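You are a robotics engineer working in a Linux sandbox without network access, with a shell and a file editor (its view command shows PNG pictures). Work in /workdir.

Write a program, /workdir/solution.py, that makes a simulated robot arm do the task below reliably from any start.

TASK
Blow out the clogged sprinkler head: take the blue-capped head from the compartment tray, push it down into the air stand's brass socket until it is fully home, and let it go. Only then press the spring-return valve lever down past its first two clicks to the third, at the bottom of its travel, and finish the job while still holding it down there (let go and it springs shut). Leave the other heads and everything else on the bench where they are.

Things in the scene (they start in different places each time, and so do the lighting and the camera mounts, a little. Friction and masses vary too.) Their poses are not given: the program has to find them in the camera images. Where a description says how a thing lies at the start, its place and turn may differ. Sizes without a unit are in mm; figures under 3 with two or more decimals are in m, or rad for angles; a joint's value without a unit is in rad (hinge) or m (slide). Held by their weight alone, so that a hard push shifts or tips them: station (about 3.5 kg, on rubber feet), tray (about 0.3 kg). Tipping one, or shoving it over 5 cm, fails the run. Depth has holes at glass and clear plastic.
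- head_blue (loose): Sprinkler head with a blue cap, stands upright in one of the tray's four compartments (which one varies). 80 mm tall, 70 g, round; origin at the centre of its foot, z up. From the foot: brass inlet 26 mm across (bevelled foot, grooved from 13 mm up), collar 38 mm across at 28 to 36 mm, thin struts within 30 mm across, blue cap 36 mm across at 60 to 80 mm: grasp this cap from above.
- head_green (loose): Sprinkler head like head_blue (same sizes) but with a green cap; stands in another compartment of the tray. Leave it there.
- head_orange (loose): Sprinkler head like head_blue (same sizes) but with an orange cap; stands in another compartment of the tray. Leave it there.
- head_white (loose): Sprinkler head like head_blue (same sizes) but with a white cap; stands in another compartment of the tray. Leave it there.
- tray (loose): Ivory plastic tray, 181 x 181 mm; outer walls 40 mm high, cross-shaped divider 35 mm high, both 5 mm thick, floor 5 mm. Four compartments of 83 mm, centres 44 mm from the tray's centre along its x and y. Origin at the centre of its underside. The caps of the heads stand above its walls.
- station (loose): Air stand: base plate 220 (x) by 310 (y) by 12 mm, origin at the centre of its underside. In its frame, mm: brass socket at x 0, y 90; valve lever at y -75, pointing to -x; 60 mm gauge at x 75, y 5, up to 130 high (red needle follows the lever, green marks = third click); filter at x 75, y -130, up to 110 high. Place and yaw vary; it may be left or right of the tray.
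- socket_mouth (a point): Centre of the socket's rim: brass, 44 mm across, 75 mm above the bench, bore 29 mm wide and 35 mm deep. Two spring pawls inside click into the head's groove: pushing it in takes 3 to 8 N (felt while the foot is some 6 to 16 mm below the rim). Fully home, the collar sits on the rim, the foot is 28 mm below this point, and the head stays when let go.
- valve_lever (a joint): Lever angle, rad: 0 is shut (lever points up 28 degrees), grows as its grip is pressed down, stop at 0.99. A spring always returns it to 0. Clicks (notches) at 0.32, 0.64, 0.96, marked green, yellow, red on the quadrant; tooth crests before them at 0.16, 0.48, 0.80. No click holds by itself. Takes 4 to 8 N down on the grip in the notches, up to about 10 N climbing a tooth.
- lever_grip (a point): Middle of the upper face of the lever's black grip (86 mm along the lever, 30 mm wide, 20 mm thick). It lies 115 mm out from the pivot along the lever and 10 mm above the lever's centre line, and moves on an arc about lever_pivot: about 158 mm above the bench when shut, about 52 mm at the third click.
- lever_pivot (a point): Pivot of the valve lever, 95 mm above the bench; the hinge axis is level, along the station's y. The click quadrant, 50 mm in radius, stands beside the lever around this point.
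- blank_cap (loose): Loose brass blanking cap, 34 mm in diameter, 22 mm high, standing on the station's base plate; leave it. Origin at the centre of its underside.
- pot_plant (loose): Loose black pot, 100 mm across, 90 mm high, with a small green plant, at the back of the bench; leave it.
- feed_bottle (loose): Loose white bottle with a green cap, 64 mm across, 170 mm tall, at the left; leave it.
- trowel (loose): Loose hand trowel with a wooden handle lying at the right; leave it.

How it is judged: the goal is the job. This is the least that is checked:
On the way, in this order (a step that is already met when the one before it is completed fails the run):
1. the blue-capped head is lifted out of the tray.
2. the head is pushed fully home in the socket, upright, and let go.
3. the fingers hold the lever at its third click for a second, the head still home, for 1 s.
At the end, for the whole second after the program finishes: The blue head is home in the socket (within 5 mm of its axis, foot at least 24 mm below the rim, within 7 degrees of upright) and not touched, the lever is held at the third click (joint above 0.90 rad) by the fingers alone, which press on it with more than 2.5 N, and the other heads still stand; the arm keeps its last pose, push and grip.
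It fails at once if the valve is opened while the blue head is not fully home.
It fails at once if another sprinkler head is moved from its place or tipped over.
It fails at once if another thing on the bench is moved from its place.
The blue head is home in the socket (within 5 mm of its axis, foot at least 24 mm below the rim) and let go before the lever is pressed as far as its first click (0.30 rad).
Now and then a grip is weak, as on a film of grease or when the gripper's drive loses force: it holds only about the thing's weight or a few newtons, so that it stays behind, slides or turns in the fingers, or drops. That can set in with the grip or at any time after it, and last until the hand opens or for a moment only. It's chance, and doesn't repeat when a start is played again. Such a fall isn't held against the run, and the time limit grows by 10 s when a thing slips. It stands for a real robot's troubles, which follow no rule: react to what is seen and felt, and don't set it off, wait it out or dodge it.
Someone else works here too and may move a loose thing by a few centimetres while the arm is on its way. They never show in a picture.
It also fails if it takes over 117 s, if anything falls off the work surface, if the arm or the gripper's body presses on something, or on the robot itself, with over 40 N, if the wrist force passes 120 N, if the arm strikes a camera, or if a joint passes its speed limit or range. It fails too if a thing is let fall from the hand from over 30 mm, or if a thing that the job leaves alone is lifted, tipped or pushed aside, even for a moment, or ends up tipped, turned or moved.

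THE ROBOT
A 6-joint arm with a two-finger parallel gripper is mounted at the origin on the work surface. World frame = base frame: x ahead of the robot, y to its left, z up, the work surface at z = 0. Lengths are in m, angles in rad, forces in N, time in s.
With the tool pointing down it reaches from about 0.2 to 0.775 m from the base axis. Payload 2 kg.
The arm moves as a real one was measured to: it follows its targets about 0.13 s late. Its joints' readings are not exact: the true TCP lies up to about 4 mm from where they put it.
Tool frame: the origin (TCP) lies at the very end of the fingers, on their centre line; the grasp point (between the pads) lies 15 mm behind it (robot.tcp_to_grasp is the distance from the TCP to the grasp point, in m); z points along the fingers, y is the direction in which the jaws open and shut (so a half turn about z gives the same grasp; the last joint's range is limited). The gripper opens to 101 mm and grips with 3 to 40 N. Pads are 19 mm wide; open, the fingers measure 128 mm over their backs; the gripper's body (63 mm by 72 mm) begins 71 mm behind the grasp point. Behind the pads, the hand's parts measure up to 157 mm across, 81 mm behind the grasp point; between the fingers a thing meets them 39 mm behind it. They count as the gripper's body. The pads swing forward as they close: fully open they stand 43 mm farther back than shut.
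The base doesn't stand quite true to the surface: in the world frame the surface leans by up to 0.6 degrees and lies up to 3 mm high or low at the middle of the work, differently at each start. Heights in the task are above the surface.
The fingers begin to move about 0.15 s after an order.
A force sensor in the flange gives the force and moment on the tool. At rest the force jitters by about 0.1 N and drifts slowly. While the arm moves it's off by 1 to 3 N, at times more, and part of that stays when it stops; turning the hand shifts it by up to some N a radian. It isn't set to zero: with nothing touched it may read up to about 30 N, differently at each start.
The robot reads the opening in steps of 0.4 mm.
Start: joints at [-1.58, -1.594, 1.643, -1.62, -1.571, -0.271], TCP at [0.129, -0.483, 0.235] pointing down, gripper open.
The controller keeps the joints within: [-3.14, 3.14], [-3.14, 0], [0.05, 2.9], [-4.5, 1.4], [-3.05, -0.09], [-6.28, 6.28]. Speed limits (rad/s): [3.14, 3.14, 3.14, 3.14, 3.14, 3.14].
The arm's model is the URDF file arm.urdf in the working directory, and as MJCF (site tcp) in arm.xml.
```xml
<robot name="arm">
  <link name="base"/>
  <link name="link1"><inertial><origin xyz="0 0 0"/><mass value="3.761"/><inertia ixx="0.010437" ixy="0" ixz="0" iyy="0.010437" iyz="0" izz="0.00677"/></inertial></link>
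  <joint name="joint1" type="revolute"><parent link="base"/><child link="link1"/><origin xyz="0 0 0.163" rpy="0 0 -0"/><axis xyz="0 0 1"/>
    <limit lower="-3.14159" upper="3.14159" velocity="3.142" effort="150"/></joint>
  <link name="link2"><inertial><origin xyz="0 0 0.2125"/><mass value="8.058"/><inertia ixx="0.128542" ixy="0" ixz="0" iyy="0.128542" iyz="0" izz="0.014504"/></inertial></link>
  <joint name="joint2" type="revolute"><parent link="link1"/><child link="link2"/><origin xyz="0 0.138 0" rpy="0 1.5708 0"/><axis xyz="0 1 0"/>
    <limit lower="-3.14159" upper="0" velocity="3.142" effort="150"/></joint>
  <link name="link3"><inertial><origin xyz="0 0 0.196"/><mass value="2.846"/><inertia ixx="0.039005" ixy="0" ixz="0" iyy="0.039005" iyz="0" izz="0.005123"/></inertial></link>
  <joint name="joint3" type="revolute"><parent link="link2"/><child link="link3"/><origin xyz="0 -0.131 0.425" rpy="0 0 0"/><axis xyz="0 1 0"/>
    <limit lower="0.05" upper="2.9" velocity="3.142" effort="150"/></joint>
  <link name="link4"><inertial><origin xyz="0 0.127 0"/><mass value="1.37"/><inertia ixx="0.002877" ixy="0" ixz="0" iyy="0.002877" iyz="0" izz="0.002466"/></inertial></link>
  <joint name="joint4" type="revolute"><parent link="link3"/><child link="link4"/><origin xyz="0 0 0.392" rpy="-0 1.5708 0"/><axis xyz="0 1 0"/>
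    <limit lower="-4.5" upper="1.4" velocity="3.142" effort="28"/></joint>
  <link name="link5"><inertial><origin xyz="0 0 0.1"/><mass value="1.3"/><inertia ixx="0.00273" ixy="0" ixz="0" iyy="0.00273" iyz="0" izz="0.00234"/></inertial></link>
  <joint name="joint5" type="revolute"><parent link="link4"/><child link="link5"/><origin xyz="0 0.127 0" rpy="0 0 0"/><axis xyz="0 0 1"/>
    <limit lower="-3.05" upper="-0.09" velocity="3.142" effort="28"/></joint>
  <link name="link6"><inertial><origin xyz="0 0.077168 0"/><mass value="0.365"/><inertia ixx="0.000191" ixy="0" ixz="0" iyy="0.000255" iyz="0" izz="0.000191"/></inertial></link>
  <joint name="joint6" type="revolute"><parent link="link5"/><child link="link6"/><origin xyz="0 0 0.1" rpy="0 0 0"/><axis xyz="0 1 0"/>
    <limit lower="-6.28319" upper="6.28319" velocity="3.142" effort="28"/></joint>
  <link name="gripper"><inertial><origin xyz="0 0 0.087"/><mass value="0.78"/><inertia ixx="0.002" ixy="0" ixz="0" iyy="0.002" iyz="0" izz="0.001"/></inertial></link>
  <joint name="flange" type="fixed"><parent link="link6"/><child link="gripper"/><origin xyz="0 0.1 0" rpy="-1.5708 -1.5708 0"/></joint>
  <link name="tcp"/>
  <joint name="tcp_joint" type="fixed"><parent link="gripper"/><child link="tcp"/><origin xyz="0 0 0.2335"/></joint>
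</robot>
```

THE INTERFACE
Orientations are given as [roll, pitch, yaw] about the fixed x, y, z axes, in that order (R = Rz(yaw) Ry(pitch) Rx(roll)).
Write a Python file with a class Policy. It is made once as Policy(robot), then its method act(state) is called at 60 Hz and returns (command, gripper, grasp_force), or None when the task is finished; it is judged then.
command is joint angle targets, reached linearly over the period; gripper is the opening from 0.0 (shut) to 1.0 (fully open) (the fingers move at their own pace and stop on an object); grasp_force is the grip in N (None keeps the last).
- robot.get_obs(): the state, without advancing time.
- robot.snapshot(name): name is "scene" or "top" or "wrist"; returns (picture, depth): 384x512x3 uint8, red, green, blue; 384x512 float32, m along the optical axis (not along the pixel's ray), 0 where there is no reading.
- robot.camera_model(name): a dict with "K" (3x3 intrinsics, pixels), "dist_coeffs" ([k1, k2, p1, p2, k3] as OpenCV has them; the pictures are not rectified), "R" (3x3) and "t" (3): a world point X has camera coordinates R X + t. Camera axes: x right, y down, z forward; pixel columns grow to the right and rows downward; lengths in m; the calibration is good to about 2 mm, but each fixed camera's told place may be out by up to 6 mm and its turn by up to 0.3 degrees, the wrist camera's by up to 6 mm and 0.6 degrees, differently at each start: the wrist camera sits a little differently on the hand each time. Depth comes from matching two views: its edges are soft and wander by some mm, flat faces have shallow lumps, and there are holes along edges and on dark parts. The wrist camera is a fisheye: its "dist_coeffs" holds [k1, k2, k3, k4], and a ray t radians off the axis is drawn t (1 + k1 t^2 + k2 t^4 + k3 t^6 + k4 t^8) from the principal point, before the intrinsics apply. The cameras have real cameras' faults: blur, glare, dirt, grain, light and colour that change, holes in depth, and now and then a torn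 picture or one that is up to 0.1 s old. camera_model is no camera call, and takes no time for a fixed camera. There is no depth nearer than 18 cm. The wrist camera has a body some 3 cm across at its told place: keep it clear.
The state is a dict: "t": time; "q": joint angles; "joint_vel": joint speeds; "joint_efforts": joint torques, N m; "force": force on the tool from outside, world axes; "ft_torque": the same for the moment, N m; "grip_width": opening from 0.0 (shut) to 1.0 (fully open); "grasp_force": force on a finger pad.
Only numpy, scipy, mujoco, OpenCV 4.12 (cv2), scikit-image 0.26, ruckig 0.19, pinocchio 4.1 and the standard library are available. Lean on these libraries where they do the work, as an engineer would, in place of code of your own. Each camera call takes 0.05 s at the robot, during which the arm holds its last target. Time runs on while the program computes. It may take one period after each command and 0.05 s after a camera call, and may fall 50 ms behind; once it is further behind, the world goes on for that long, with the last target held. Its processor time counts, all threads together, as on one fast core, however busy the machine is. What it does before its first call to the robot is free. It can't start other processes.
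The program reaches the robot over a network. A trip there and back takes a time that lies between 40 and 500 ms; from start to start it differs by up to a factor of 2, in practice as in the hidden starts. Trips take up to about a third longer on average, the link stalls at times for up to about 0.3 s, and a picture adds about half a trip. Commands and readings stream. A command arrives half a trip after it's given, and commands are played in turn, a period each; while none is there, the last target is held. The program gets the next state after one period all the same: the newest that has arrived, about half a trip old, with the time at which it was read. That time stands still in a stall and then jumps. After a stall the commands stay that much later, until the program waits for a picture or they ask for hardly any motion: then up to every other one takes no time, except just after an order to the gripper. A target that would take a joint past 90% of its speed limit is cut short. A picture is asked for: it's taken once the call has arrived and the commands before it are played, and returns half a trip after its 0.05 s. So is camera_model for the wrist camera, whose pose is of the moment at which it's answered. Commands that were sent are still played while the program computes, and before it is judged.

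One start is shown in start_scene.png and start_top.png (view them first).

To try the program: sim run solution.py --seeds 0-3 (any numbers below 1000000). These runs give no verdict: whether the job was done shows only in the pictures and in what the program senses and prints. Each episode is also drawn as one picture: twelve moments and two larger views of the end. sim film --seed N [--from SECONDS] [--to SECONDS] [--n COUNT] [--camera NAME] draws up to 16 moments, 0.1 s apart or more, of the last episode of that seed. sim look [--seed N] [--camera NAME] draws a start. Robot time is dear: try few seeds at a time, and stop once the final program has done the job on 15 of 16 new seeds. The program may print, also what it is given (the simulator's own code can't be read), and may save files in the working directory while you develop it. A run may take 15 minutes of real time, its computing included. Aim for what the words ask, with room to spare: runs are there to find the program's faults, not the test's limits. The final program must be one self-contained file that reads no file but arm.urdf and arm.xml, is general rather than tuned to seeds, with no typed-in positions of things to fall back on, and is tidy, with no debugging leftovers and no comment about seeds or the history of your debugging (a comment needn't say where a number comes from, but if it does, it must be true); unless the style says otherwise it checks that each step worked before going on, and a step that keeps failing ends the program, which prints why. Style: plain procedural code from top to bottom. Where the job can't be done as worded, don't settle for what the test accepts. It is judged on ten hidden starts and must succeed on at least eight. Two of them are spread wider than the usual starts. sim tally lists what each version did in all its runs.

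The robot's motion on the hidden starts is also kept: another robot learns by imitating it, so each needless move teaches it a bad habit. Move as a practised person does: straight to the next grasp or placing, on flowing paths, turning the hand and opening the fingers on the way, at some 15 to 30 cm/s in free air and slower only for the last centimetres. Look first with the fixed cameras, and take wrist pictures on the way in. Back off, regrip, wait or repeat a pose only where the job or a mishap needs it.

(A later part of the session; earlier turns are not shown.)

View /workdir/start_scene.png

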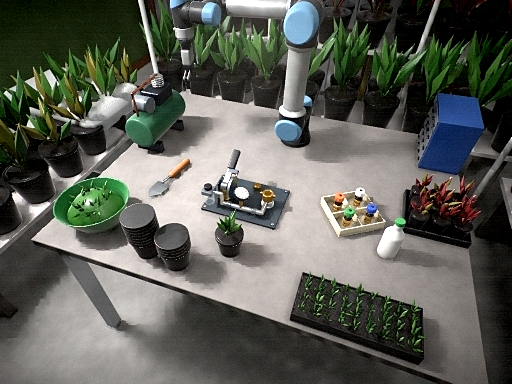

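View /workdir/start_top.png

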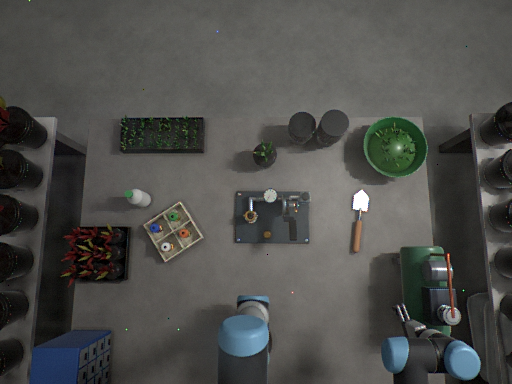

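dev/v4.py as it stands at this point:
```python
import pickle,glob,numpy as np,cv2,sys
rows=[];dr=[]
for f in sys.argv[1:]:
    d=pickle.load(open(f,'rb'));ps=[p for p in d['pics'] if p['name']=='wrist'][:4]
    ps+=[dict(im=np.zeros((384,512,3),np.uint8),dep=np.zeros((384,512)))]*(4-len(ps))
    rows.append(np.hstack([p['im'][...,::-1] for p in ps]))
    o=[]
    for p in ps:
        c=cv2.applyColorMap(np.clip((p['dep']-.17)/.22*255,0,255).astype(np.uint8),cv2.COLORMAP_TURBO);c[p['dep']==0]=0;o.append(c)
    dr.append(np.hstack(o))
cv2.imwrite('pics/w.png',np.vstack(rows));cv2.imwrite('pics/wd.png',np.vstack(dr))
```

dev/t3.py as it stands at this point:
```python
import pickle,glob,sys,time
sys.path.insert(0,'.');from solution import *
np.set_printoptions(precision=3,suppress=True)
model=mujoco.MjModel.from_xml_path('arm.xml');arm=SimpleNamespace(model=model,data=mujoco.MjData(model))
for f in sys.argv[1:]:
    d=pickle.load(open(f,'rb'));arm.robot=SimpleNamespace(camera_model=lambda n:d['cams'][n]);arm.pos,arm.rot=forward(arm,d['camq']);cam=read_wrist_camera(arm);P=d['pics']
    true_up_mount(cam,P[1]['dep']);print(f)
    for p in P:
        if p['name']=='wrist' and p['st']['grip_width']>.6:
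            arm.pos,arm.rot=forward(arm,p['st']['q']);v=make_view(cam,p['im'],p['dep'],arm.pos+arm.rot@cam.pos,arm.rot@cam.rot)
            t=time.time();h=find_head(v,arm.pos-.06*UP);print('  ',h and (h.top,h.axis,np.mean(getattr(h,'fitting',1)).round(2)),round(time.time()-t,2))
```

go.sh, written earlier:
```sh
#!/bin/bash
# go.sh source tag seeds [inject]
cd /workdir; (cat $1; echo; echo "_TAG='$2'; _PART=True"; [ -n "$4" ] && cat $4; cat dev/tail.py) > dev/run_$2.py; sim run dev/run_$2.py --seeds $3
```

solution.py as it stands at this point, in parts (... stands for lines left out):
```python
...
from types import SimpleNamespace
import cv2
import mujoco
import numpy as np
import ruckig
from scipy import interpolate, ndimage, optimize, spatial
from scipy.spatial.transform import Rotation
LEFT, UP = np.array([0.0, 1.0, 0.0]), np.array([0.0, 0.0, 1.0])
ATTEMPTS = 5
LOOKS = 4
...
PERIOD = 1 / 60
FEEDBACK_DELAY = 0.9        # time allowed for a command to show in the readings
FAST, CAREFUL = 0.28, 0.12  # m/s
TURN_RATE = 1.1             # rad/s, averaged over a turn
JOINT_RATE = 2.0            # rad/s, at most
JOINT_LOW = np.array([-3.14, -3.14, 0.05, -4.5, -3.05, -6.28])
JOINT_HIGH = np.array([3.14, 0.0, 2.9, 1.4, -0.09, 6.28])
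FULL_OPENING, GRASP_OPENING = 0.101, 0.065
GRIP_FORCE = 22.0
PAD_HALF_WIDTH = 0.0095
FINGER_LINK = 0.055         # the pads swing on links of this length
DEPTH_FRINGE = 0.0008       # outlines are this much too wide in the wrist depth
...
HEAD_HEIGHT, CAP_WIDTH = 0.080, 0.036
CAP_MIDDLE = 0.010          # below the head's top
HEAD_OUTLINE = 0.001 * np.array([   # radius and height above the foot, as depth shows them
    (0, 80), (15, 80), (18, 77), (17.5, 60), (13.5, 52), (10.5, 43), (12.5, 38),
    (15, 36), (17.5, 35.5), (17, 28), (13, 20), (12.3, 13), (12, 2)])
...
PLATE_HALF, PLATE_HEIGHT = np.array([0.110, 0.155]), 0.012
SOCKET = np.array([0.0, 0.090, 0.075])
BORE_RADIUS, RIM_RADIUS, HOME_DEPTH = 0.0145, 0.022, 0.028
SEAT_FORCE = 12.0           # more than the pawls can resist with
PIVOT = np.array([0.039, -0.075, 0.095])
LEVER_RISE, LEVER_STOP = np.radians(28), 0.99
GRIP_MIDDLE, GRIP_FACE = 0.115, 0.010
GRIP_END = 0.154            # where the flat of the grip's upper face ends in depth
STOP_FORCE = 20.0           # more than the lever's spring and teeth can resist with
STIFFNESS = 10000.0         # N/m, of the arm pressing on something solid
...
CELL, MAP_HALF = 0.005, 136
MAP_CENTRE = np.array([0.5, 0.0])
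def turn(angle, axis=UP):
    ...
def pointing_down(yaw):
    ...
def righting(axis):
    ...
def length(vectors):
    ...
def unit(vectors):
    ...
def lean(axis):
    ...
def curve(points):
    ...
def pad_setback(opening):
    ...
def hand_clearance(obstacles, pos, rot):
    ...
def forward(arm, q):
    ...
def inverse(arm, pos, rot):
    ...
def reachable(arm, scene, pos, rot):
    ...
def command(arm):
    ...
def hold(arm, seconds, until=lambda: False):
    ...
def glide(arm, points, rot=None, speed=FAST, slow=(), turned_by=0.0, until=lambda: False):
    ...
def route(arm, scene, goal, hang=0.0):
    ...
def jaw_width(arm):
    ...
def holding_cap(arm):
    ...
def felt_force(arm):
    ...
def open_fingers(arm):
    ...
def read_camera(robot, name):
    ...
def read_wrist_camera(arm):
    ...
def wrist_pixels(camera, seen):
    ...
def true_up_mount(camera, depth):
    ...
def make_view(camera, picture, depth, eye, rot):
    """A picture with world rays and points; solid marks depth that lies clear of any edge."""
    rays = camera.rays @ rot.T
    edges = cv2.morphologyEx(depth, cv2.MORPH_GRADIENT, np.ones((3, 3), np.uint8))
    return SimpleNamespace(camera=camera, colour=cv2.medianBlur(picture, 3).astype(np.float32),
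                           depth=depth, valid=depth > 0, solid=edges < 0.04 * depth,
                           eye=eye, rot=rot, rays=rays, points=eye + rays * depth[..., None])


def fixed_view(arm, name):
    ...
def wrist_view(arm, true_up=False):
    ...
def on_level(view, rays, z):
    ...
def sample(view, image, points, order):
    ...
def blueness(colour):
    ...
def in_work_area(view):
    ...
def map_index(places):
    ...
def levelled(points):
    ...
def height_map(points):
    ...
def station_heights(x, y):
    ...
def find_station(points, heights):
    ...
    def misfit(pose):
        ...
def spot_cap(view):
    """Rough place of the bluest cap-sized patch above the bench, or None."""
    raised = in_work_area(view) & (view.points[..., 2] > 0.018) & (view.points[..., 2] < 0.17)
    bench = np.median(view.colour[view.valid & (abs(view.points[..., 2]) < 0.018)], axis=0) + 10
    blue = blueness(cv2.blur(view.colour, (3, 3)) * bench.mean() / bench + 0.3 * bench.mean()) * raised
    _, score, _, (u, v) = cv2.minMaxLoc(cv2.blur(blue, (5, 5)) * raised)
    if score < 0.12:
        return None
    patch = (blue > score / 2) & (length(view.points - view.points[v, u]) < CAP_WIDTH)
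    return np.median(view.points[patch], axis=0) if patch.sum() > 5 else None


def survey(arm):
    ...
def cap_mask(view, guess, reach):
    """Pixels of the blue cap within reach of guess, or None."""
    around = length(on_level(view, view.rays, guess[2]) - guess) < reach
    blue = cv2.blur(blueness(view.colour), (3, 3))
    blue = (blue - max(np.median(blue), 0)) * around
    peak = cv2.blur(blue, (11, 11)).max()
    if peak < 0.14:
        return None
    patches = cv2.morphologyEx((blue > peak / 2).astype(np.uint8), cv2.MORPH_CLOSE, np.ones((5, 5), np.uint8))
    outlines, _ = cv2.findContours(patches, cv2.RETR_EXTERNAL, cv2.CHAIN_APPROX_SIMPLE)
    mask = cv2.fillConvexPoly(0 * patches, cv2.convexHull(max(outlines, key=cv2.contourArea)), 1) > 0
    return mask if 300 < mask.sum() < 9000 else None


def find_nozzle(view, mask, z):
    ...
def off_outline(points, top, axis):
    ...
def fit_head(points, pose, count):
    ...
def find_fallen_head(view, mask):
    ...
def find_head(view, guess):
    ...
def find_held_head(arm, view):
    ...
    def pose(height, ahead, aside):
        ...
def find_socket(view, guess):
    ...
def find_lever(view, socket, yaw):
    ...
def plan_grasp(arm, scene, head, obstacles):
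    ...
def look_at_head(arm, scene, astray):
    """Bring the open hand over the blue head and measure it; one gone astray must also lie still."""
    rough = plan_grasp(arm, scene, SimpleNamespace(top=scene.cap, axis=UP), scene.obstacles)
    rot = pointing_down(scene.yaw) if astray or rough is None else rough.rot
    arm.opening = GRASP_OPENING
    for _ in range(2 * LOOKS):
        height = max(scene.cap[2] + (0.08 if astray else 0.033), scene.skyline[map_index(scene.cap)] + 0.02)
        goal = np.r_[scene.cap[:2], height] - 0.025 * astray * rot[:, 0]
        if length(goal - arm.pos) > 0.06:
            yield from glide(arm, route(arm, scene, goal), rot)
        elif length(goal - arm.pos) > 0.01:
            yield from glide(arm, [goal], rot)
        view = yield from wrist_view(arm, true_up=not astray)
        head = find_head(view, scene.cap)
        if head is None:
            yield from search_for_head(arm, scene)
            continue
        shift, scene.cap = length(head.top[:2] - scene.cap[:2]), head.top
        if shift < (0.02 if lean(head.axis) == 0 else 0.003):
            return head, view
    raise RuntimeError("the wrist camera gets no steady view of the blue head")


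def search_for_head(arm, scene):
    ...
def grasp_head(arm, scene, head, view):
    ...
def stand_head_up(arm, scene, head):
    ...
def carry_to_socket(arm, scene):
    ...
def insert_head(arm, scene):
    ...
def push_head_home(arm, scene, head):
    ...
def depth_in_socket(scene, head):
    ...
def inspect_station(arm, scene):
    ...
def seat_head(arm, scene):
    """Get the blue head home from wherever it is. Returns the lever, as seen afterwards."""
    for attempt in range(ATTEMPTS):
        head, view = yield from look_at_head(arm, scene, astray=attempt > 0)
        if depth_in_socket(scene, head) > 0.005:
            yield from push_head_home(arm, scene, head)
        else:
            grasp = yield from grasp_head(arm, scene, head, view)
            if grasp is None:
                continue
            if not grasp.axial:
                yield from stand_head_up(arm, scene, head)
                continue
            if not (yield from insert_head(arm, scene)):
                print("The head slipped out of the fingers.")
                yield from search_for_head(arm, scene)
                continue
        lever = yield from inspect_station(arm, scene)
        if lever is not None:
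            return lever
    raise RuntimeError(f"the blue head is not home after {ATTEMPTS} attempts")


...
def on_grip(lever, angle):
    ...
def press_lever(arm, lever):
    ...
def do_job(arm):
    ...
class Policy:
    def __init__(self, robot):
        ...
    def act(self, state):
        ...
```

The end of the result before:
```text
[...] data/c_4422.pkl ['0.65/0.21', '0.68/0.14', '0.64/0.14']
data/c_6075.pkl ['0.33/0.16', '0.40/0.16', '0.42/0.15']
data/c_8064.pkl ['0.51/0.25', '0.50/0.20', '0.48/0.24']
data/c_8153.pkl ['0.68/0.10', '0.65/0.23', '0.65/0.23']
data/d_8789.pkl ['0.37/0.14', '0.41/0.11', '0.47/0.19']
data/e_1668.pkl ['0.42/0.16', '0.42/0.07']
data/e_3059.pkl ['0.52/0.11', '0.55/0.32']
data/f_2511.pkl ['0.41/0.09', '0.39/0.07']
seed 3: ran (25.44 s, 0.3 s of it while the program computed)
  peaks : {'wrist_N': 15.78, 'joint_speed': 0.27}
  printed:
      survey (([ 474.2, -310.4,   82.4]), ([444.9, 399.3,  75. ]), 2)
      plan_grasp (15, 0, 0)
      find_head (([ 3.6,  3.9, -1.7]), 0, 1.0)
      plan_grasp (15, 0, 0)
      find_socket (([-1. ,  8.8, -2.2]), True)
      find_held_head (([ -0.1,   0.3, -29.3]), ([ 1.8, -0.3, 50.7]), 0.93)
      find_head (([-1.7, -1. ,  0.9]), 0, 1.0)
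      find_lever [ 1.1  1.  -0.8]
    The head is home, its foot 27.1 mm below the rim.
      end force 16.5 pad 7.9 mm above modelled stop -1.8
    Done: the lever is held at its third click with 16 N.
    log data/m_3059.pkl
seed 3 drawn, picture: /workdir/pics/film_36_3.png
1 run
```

```bash
cd /workdir; cat > dev/i_doubt.py <<'E'
_is=inspect_station;_n=[]
def inspect_station(a,s):
    r=yield from _is(a,s)
    _n.append(1)
    return r if len(_n)>1 else None
E
dev/go.sh solution.py n 4 dev/i_doubt.py; python3 dev/v4.py data/c_3059.pkl data/c_8064.pkl data/n_*
```

View /workdir/pics/w.png

```text
seed 4: ran (31.62 s, 0.31 s of it while the program computed)
  peaks : {'wrist_N': 29.36, 'joint_speed': 0.22}
  printed:
      survey (([642.6, 151.3,  81. ]), ([ 581.1, -112.8,   75. ]), -12)
      plan_grasp (15, 0, 0)
      find_head (([5.3, 6.5, 2.9]), 0, 1.0)
      plan_grasp (15, 0, 0)
      find_socket (([6. , 4.8, 0.8]), True)
      find_held_head (([ -0.3,  -0.6, -29.5]), ([-0.4, -0.9, 50.5]), 0.95)
      find_head (([-0.4, -0.3,  0.5]), 0, 1.0)
      find_lever [3.5 2.4 0.7]
    The head is home, its foot 27.5 mm below the rim.
      plan_grasp (15, 0, 0)
      find_head (([ 1.2,  0.7, -0.1]), 0, 1.0)
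      find_head (([ 0.3, -0.4,  0.6]), 0, 1.0)
      find_lever [2.8 2.1 0.8]
    The head is home, its foot 27.4 mm below the rim.
      end force 19.0 pad 9.5 mm above modelled stop 1.2
    Done: the lever is held at its third click with 19 N.
    log data/n_2622.pkl
seed 4 drawn, picture: /workdir/pics/film_37_4.png
1 run
```

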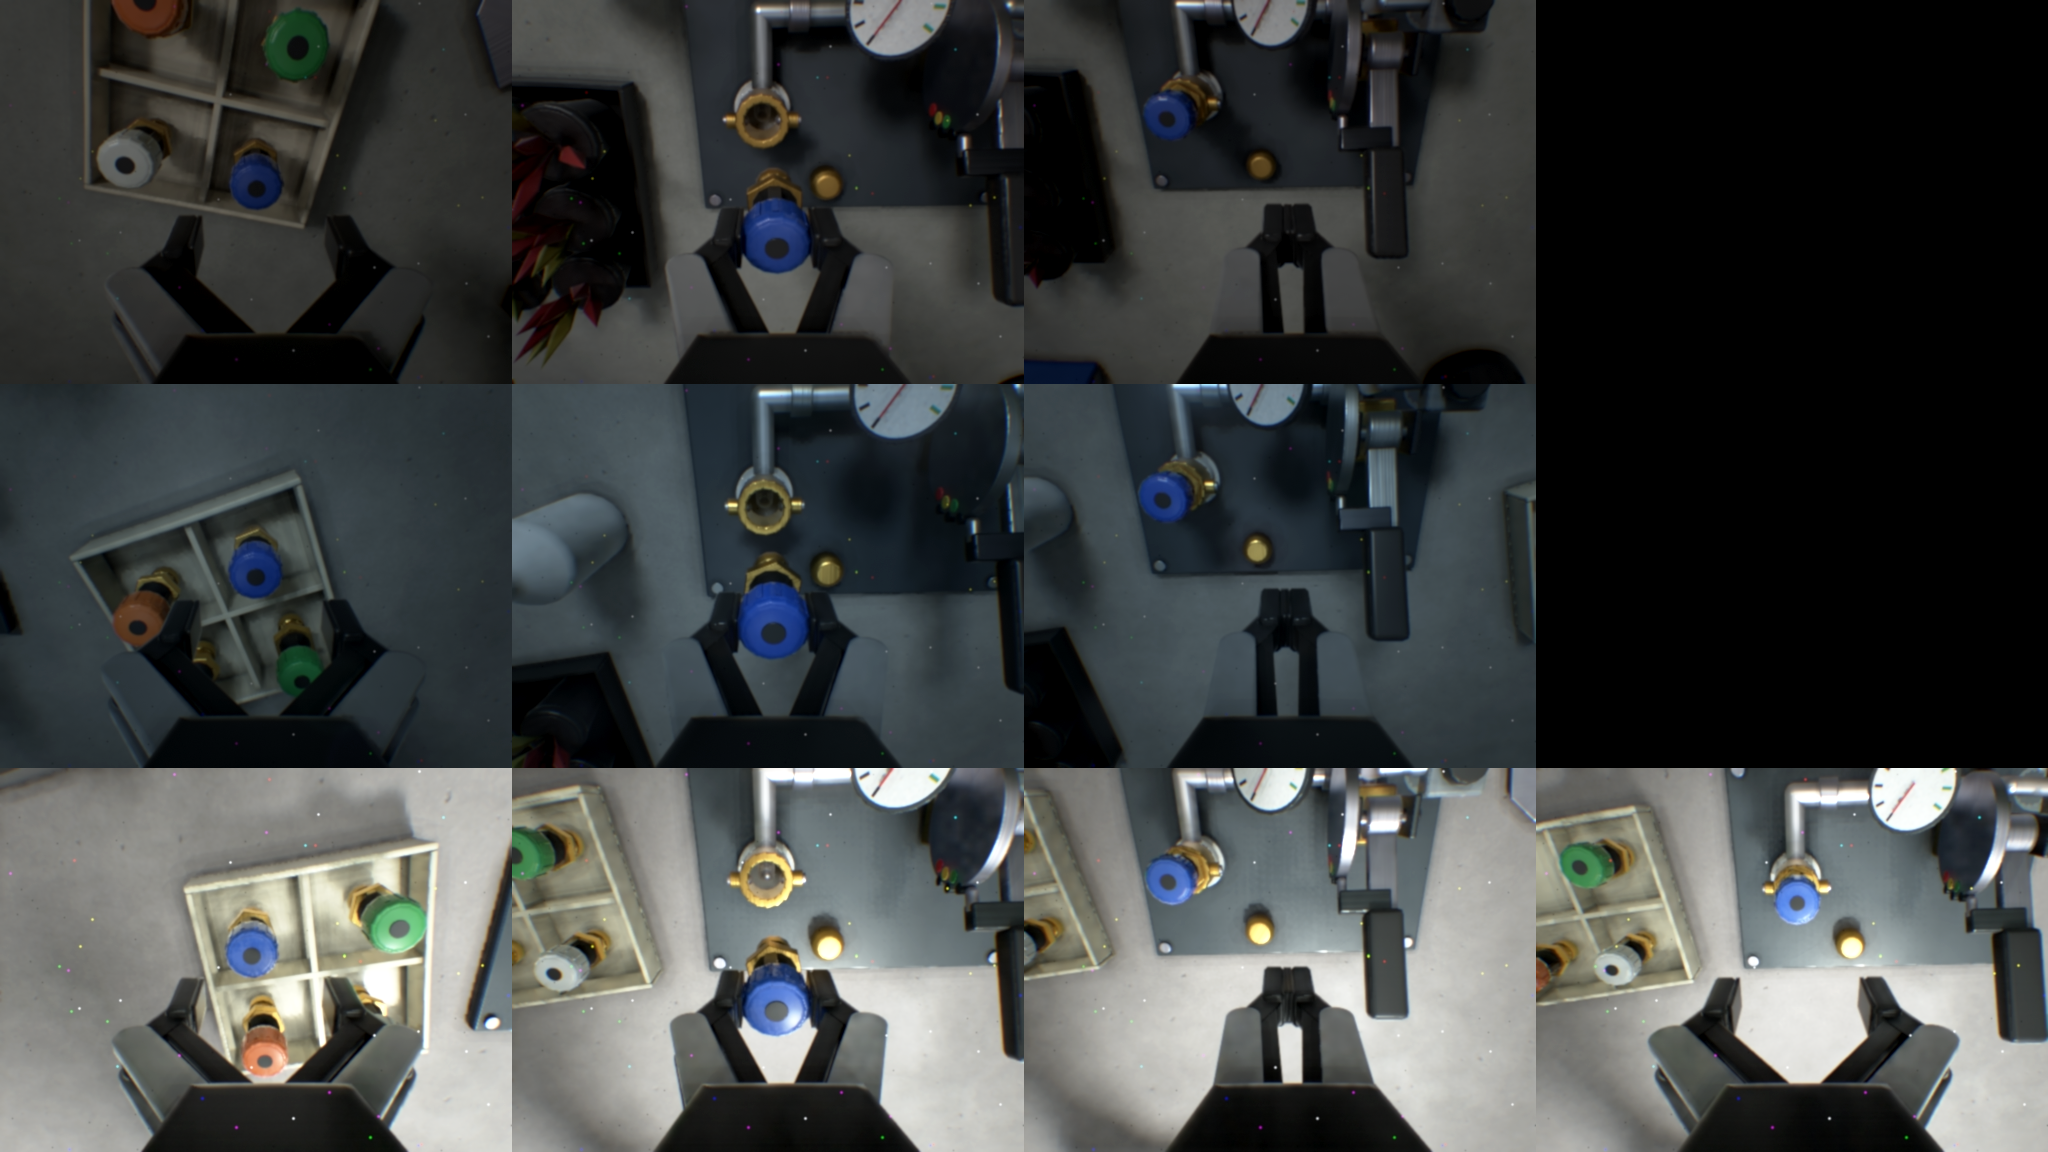

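```bash
cd /workdir; python3 - <<'E'
s=open('solution.py').read()
a="    around = length(on_level(view, view.rays, guess[2]) - guess) < reach\n"
assert a in s
s=s.replace(a,a+"    around &= ~ndimage.grey_closing(view.points[..., 2] < min(guess[2] - 0.05, 0.04), size=13)\n")
open('solution.py','w').write(s)
E
cat > dev/t4.py <<'E'
import pickle,glob,sys,time
sys.path.insert(0,'.');from solution import *
np.set_printoptions(precision=1,suppress=True)
model=mujoco.MjModel.from_xml_path('arm.xml');arm=SimpleNamespace(model=model,data=mujoco.MjData(model))
for f in sorted(glob.glob('data/[cl]_*')):
    d=pickle.load(open(f,'rb'));arm.robot=SimpleNamespace(camera_model=lambda n:d['cams'][n]);arm.pos,arm.rot=forward(arm,d['camq']);cam=read_wrist_camera(arm);P=d['pics']
    true_up_mount(cam,P[1]['dep']);out=[];ref=None
    for g,b in(([1,1,1],0),([.8,.95,1.3],0),([1.25,1,.75],0),([.5]*3,-3),([2.]*3,0),([.7]*3,70)):
        def V(i):
            arm.pos,arm.rot=forward(arm,P[i]['st']['q']);return make_view(cam,(P[i]['im']*np.array(g,float)+b).clip(0,255).astype('u1'),P[i]['dep'],arm.pos+arm.rot@cam.pos,arm.rot@cam.rot)
        v=V(1);a=find_head(v,arm.pos-.033*UP);v=V(2);S=arm.pos+arm.rot@[.035,0,.095];s=find_socket(v,S);h=find_held_head(arm,v);e=find_head(V(3),S+.052*UP)
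        r=[a and a.top,s and s.centre,h and h.top-.08*h.axis,e and e.top];ref=ref or r
        out.append(' '.join('None' if x is None else '%.1f'%(1000*length(x-y)) for x,y in zip(r,ref))+('' if s.sharp else '*'))
    print(f,' | '.join(out))
E
python3 dev/t4.py
```

```text
data/c_2622.pkl 0.0 0.0 0.0 0.0 | 0.0 0.1 0.0 0.1 | 0.1 0.0 0.0 0.0 | 0.0 0.0 0.0 0.0 | 0.1 0.2 0.1 0.1 | 0.0 0.0 0.0 0.0
data/c_3059.pkl 0.0 0.0 0.0 0.0 | 0.0 0.0 0.0 0.0 | 0.0 0.0 0.0 0.0 | 0.0 0.0 0.0 0.0 | 0.0 0.0 0.0 0.0 | 0.0 0.0 0.0 0.0
data/c_4422.pkl 0.0 0.0 0.0 0.0 | 0.5 0.0 0.1 0.1 | 0.3 0.0 0.0 0.0 | 1.3 0.3 0.4 0.2 | 0.0 0.0 0.1 0.0 | 0.1 0.0 0.3 0.0
data/c_6075.pkl 0.0 0.0 0.0 0.0 | 1.8 0.2 1.8 0.1 | None 0.0 0.1 0.1 | 0.0 0.0 0.0 0.1 | None 0.4 2.6 0.0 | 0.0 0.0 0.0 0.1
data/c_8064.pkl 0.0 0.0 0.0 0.0 | 0.0 0.2 0.0 0.0 | 0.1 0.1 0.0 0.0 | 0.0 0.0 0.0 0.0 | 0.0 0.0 0.0 0.0 | 0.0 0.0 0.0 0.0
data/c_8153.pkl 0.0 0.0 0.0 0.0 | 0.0 0.0 0.0 0.0 | 0.0 0.0 0.0 0.0 | 0.1 0.1 0.0 0.3 | 0.0 0.0 0.0 0.0 | 0.1 0.0 0.0 0.1
data/l_5058.pkl 0.0 0.0 0.0 0.0 | 0.1 0.0 0.0 0.0 | None 0.0 0.0 0.1 | 0.0 0.0 0.0 0.0 | 0.1 0.4 0.0 0.1 | 0.0 0.0 0.0 0.0
data/l_8064.pkl 0.0 0.0 0.0 0.0 | 0.0 0.2 0.0 0.1 | 0.1 0.1 0.0 0.0 | 0.0 0.0 0.0 0.1 | 0.0 0.0 0.0 0.0 | 0.0 0.0 0.0 0.0
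```

```bash
cd /workdir; python3 dev/v4.py data/c_6075.pkl data/l_5058.pkl; python3 -c "
import cv2;i=cv2.imread('pics/w.png');cv2.imwrite('pics/w.png',i[:,:1536])"
```

View /workdir/pics/w.png

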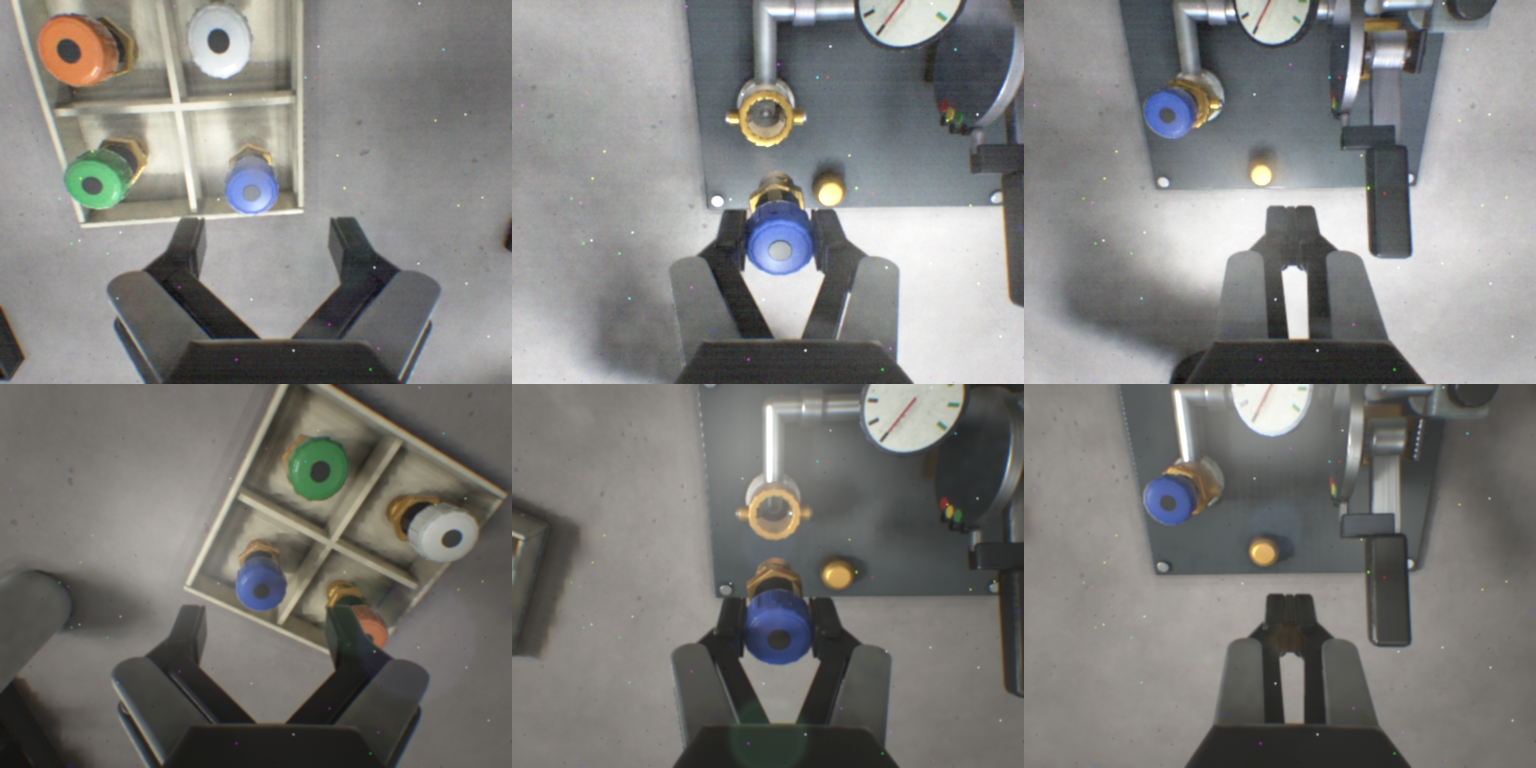

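```bash
cd /workdir; python3 - <<'E'
s=open('solution.py').read()
def rep(a,b):
    global s
    assert s.count(a)==1,a
    s=s.replace(a,b)
rep('''    """A picture with world rays and points; solid marks depth that lies clear of any edge."""
''','''    """A white-balanced picture with world rays and points; solid marks depth clear of any edge."""
    grey = np.median(picture[::4, ::4], axis=(0, 1)) + 15
    colour = (cv2.medianBlur(picture, 3) * (grey.mean() / grey)).astype(np.float32)
''')
rep('''colour=cv2.medianBlur(picture, 3).astype(np.float32),
                           depth=depth, valid=depth > 0, solid=edges < 0.04 * depth,
''','''colour=colour, depth=depth, valid=depth > 0, solid=edges < 0.04 * depth,
''')
rep('''    bench = np.median(view.colour[view.valid & (abs(view.points[..., 2]) < 0.018)], axis=0) + 10
    blue = blueness(cv2.blur(view.colour, (3, 3)) * bench.mean() / bench + 0.3 * bench.mean()) * raised
''','''    blue = blueness(cv2.blur(view.colour, (3, 3)) + 0.4 * view.colour.mean()) * raised
''')
rep('''    blue = cv2.blur(blueness(view.colour), (3, 3))
    blue = (blue - max(np.median(blue), 0)) * around
''','''    blue = cv2.blur(blueness(view.colour), (3, 3)) * around
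''')
rep("if peak < 0.14:","if peak < 0.12:")
rep('''            yield from search_for_head(arm, scene)
            continue
        shift''','''            yield from search_for_head(arm, scene)
            astray = True
            continue
        shift''')
rep('''"""Bring the open hand over the blue head and measure it; one gone astray must also lie still."""''','''"""Bring the open hand over the blue head and measure it, from farther off if it has gone astray.

    A head that is not upright may be rolling, so it has to show twice in the same place.
    """''')
open('solution.py','w').write(s)
E
python3 dev/t4.py; python3 dev/t1.py 2>&1| head -16 | sed 's/.*)) //'; python3 dev/t3.py data/e_3059.pkl data/i_4422.pkl data/h_8064.pkl; sim run solution.py --seeds 100-107 | sed 's/(forces smoothed.*limit)//'
```

```text
data/c_2622.pkl 0.0 0.0 0.0 0.0 | 0.0 0.0 0.1 0.0 | 0.0 0.1 0.0 0.0 | 0.0 0.0 0.0 0.0 | 0.1 0.2 0.0 0.1 | 0.0 0.0 0.0 0.0
data/c_3059.pkl 0.0 0.0 0.0 0.0 | 0.0 0.0 0.0 0.0 | 0.0 0.0 0.0 0.0 | 0.0 0.0 0.0 0.0 | 0.0 0.0 0.0 0.0 | 0.0 0.0 0.0 0.0
data/c_4422.pkl 0.0 0.0 0.0 0.0 | 0.5 0.0 0.0 0.1 | 0.3 0.0 0.0 0.0 | 1.3 0.3 0.4 0.2 | 0.0 0.0 0.1 0.0 | 0.1 0.0 0.3 0.0
data/c_6075.pkl 0.0 0.0 0.0 0.0 | 4.0 0.0 1.9 0.0 | 0.0 0.1 0.0 0.1 | 0.0 0.0 0.0 0.0 | None 0.5 2.6 0.0 | 0.0 0.0 0.0 0.1
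data/c_8064.pkl 0.0 0.0 0.0 0.0 | 0.0 0.0 0.0 0.0 | 0.0 0.0 0.0 0.0 | 0.0 0.0 0.0 0.0 | 0.0 0.0 0.0 0.0 | 0.0 0.0 0.0 0.0
data/c_8153.pkl 0.0 0.0 0.0 0.0 | 0.0 0.0 0.0 0.0 | 0.0 0.0 0.0 0.0 | 0.1 0.1 0.0 0.3 | 0.0 0.0 0.0 0.1 | 0.1 0.0 0.0 0.1
data/l_5058.pkl 0.0 0.0 0.0 0.0 | 0.1 0.0 0.0 0.0 | 0.1 0.0 0.0 0.0 | 0.0 0.0 0.0 0.0 | 0.1 0.4 0.0 0.1 | 0.0 0.0 0.0 0.0
data/l_8064.pkl 0.0 0.0 0.0 0.0 | 0.0 0.0 0.0 0.0 | 0.0 0.0 0.0 0.0 | 0.0 0.0 0.0 0.1 | 0.0 0.0 0.0 0.0 | 0.0 0.0 0.0 0.0
0.79/0.55 [ 0.4742 -0.3099  0.0826] 0.34/0.12 0.20s
0.73/0.50 [ 0.4849 -0.302   0.0778] 0.43/0.06 0.20s
0.79/0.52 [ 0.5731 -0.1517  0.0778] 0.41/0.18 0.17s
0.75/0.50 [ 0.587  -0.1599  0.0748] 0.40/0.08 0.18s
0.81/0.53 [0.4424 0.2508 0.0891] 0.21/0.10 0.18s
0.68/0.46 [0.4453 0.252  0.0915] 0.36/0.15 0.17s
0.79/0.53 [0.5468 0.2386 0.0905] 0.36/0.09 0.17s
0.69/0.49 [0.5458 0.2452 0.0778] 0.46/0.08 0.17s
0.82/0.52 [0.6426 0.1522 0.0808] 0.35/0.10 0.18s
0.70/0.48 [0.6518 0.1545 0.0907] 0.31/0.08 0.17s
0.84/0.50 [ 0.635  -0.1937  0.0807] 0.36/0.10 0.17s
0.73/0.48 [ 0.6487 -0.1921  0.0825] 0.48/0.16 0.19s
0.82/0.55 [0.4541 0.2524 0.0872] 0.40/0.18 0.19s
0.65/0.50 [0.4722 0.256  0.0884] 0.23/0.10 0.17s
0.81/0.51 [ 0.5257 -0.1456  0.0792] 0.36/0.11 0.17s
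0.75/0.49 [ 0.5342 -0.1361  0.0839] 0.42/0.07 0.18s
data/e_3059.pkl
   (array([ 0.477, -0.306,  0.08 ]), array([0., 0., 1.]), np.float64(1.0)) 0.02
   (array([0.446, 0.011, 0.013]), array([-0.137,  0.991,  0.007]), np.float64(0.81)) 0.18
   (array([0.446, 0.012, 0.013]), array([-0.136,  0.991,  0.007]), np.float64(0.79)) 0.18
   (array([0.448, 0.005, 0.075]), array([0., 0., 1.]), np.float64(1.0)) 0.02
data/i_4422.pkl
   (array([ 0.641, -0.192,  0.079]), array([0., 0., 1.]), np.float64(1.0)) 0.02
   (array([0.498, 0.226, 0.028]), array([0.973, 0.002, 0.23 ]), np.float64(0.95)) 0.16
   (array([0.498, 0.226, 0.028]), array([ 0.974, -0.017,  0.226]), np.float64(0.93)) 0.14
   (array([0.421, 0.24 , 0.077]), array([0., 0., 1.]), np.float64(1.0)) 0.02
data/h_8064.pkl
   (array([ 0.529, -0.143,  0.084]), array([0., 0., 1.]), np.float64(1.0)) 0.02
   (array([0.493, 0.397, 0.033]), array([-0.997,  0.077, -0.004]), np.float64(0.75)) 0.21
   None 0.26
   (array([0.506, 0.49 , 0.022]), array([-0.905,  0.426,  0.003]), np.float64(0.76)) 0.23
   (array([0.294, 0.421, 0.082]), array([0., 0., 1.]), np.float64(1.0)) 0.02
seed 100: ran (23.43 s, 0.23 s of it while the program computed)
  peaks : {'wrist_N': 26.95, 'joint_speed': 0.22}
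  printed:
    The head is home, its foot 27.8 mm below the rim.
    Done: the lever is held at its third click with 24 N.
seed 101: ran (24.45 s, 0.23 s of it while the program computed)
  peaks : {'wrist_N': 21.79, 'joint_speed': 0.39}
  printed:
    The head is home, its foot 27.6 mm below the rim.
    Done: the lever is held at its third click with 21 N.
seed 102: ran (25.67 s, 0.22 s of it while the program computed)
  peaks : {'wrist_N': 46.83, 'joint_speed': 0.28}
  printed:
    The head is home, its foot 28.0 mm below the rim.
    Done: the lever is held at its third click with 22 N.
seed 103: ran (27.21 s, 0.21 s of it while the program computed)
  peaks : {'wrist_N': 27.76, 'joint_speed': 0.21}
  printed:
    The head is home, its foot 27.4 mm below the rim.
    Done: the lever is held at its third click with 21 N.
seed 104: ran (23.51 s, 0.27 s of it while the program computed)
  peaks : {'wrist_N': 23.28, 'joint_speed': 0.28}
  printed:
    The head is home, its foot 28.0 mm below the rim.
    Done: the lever is held at its third click with 14 N.
seed 105: ran (26.23 s, 0.32 s of it while the program computed)
  peaks : {'wrist_N': 44.85, 'joint_speed': 0.3}
  printed:
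    The head is home, its foot 27.1 mm below the rim.
    Done: the lever is held at its third click with 16 N.
seed 106: ran (25.2 s, 0.33 s of it while the program computed)
  peaks : {'wrist_N': 28.84, 'joint_speed': 0.2}
  printed:
    The head is home, its foot 26.9 mm below the rim.
    Done: the lever is held at its third click with 20 N.
seed 107: ran (27.27 s, 0.32 s of it while the program computed)
  peaks : {'wrist_N': 52.3, 'joint_speed': 0.29}
  printed:
    The head is home, its foot 27.0 mm below the rim.
    Done: the lever is held at its third click with 15 N.
seed 100 drawn, picture: /workdir/pics/film_45_100.png
seed 101 drawn, picture: /workdir/pics/film_45_101.png
seed 102 drawn, picture: /workdir/pics/film_45_102.png
seed 103 drawn, picture: /workdir/pics/film_45_103.png
seed 104 drawn, picture: /workdir/pics/film_45_104.png
seed 105 drawn, picture: /workdir/pics/film_45_105.png
seed 106 drawn, picture: /workdir/pics/film_45_106.png
seed 107 drawn, picture: /workdir/pics/film_45_107.png
8 run
```

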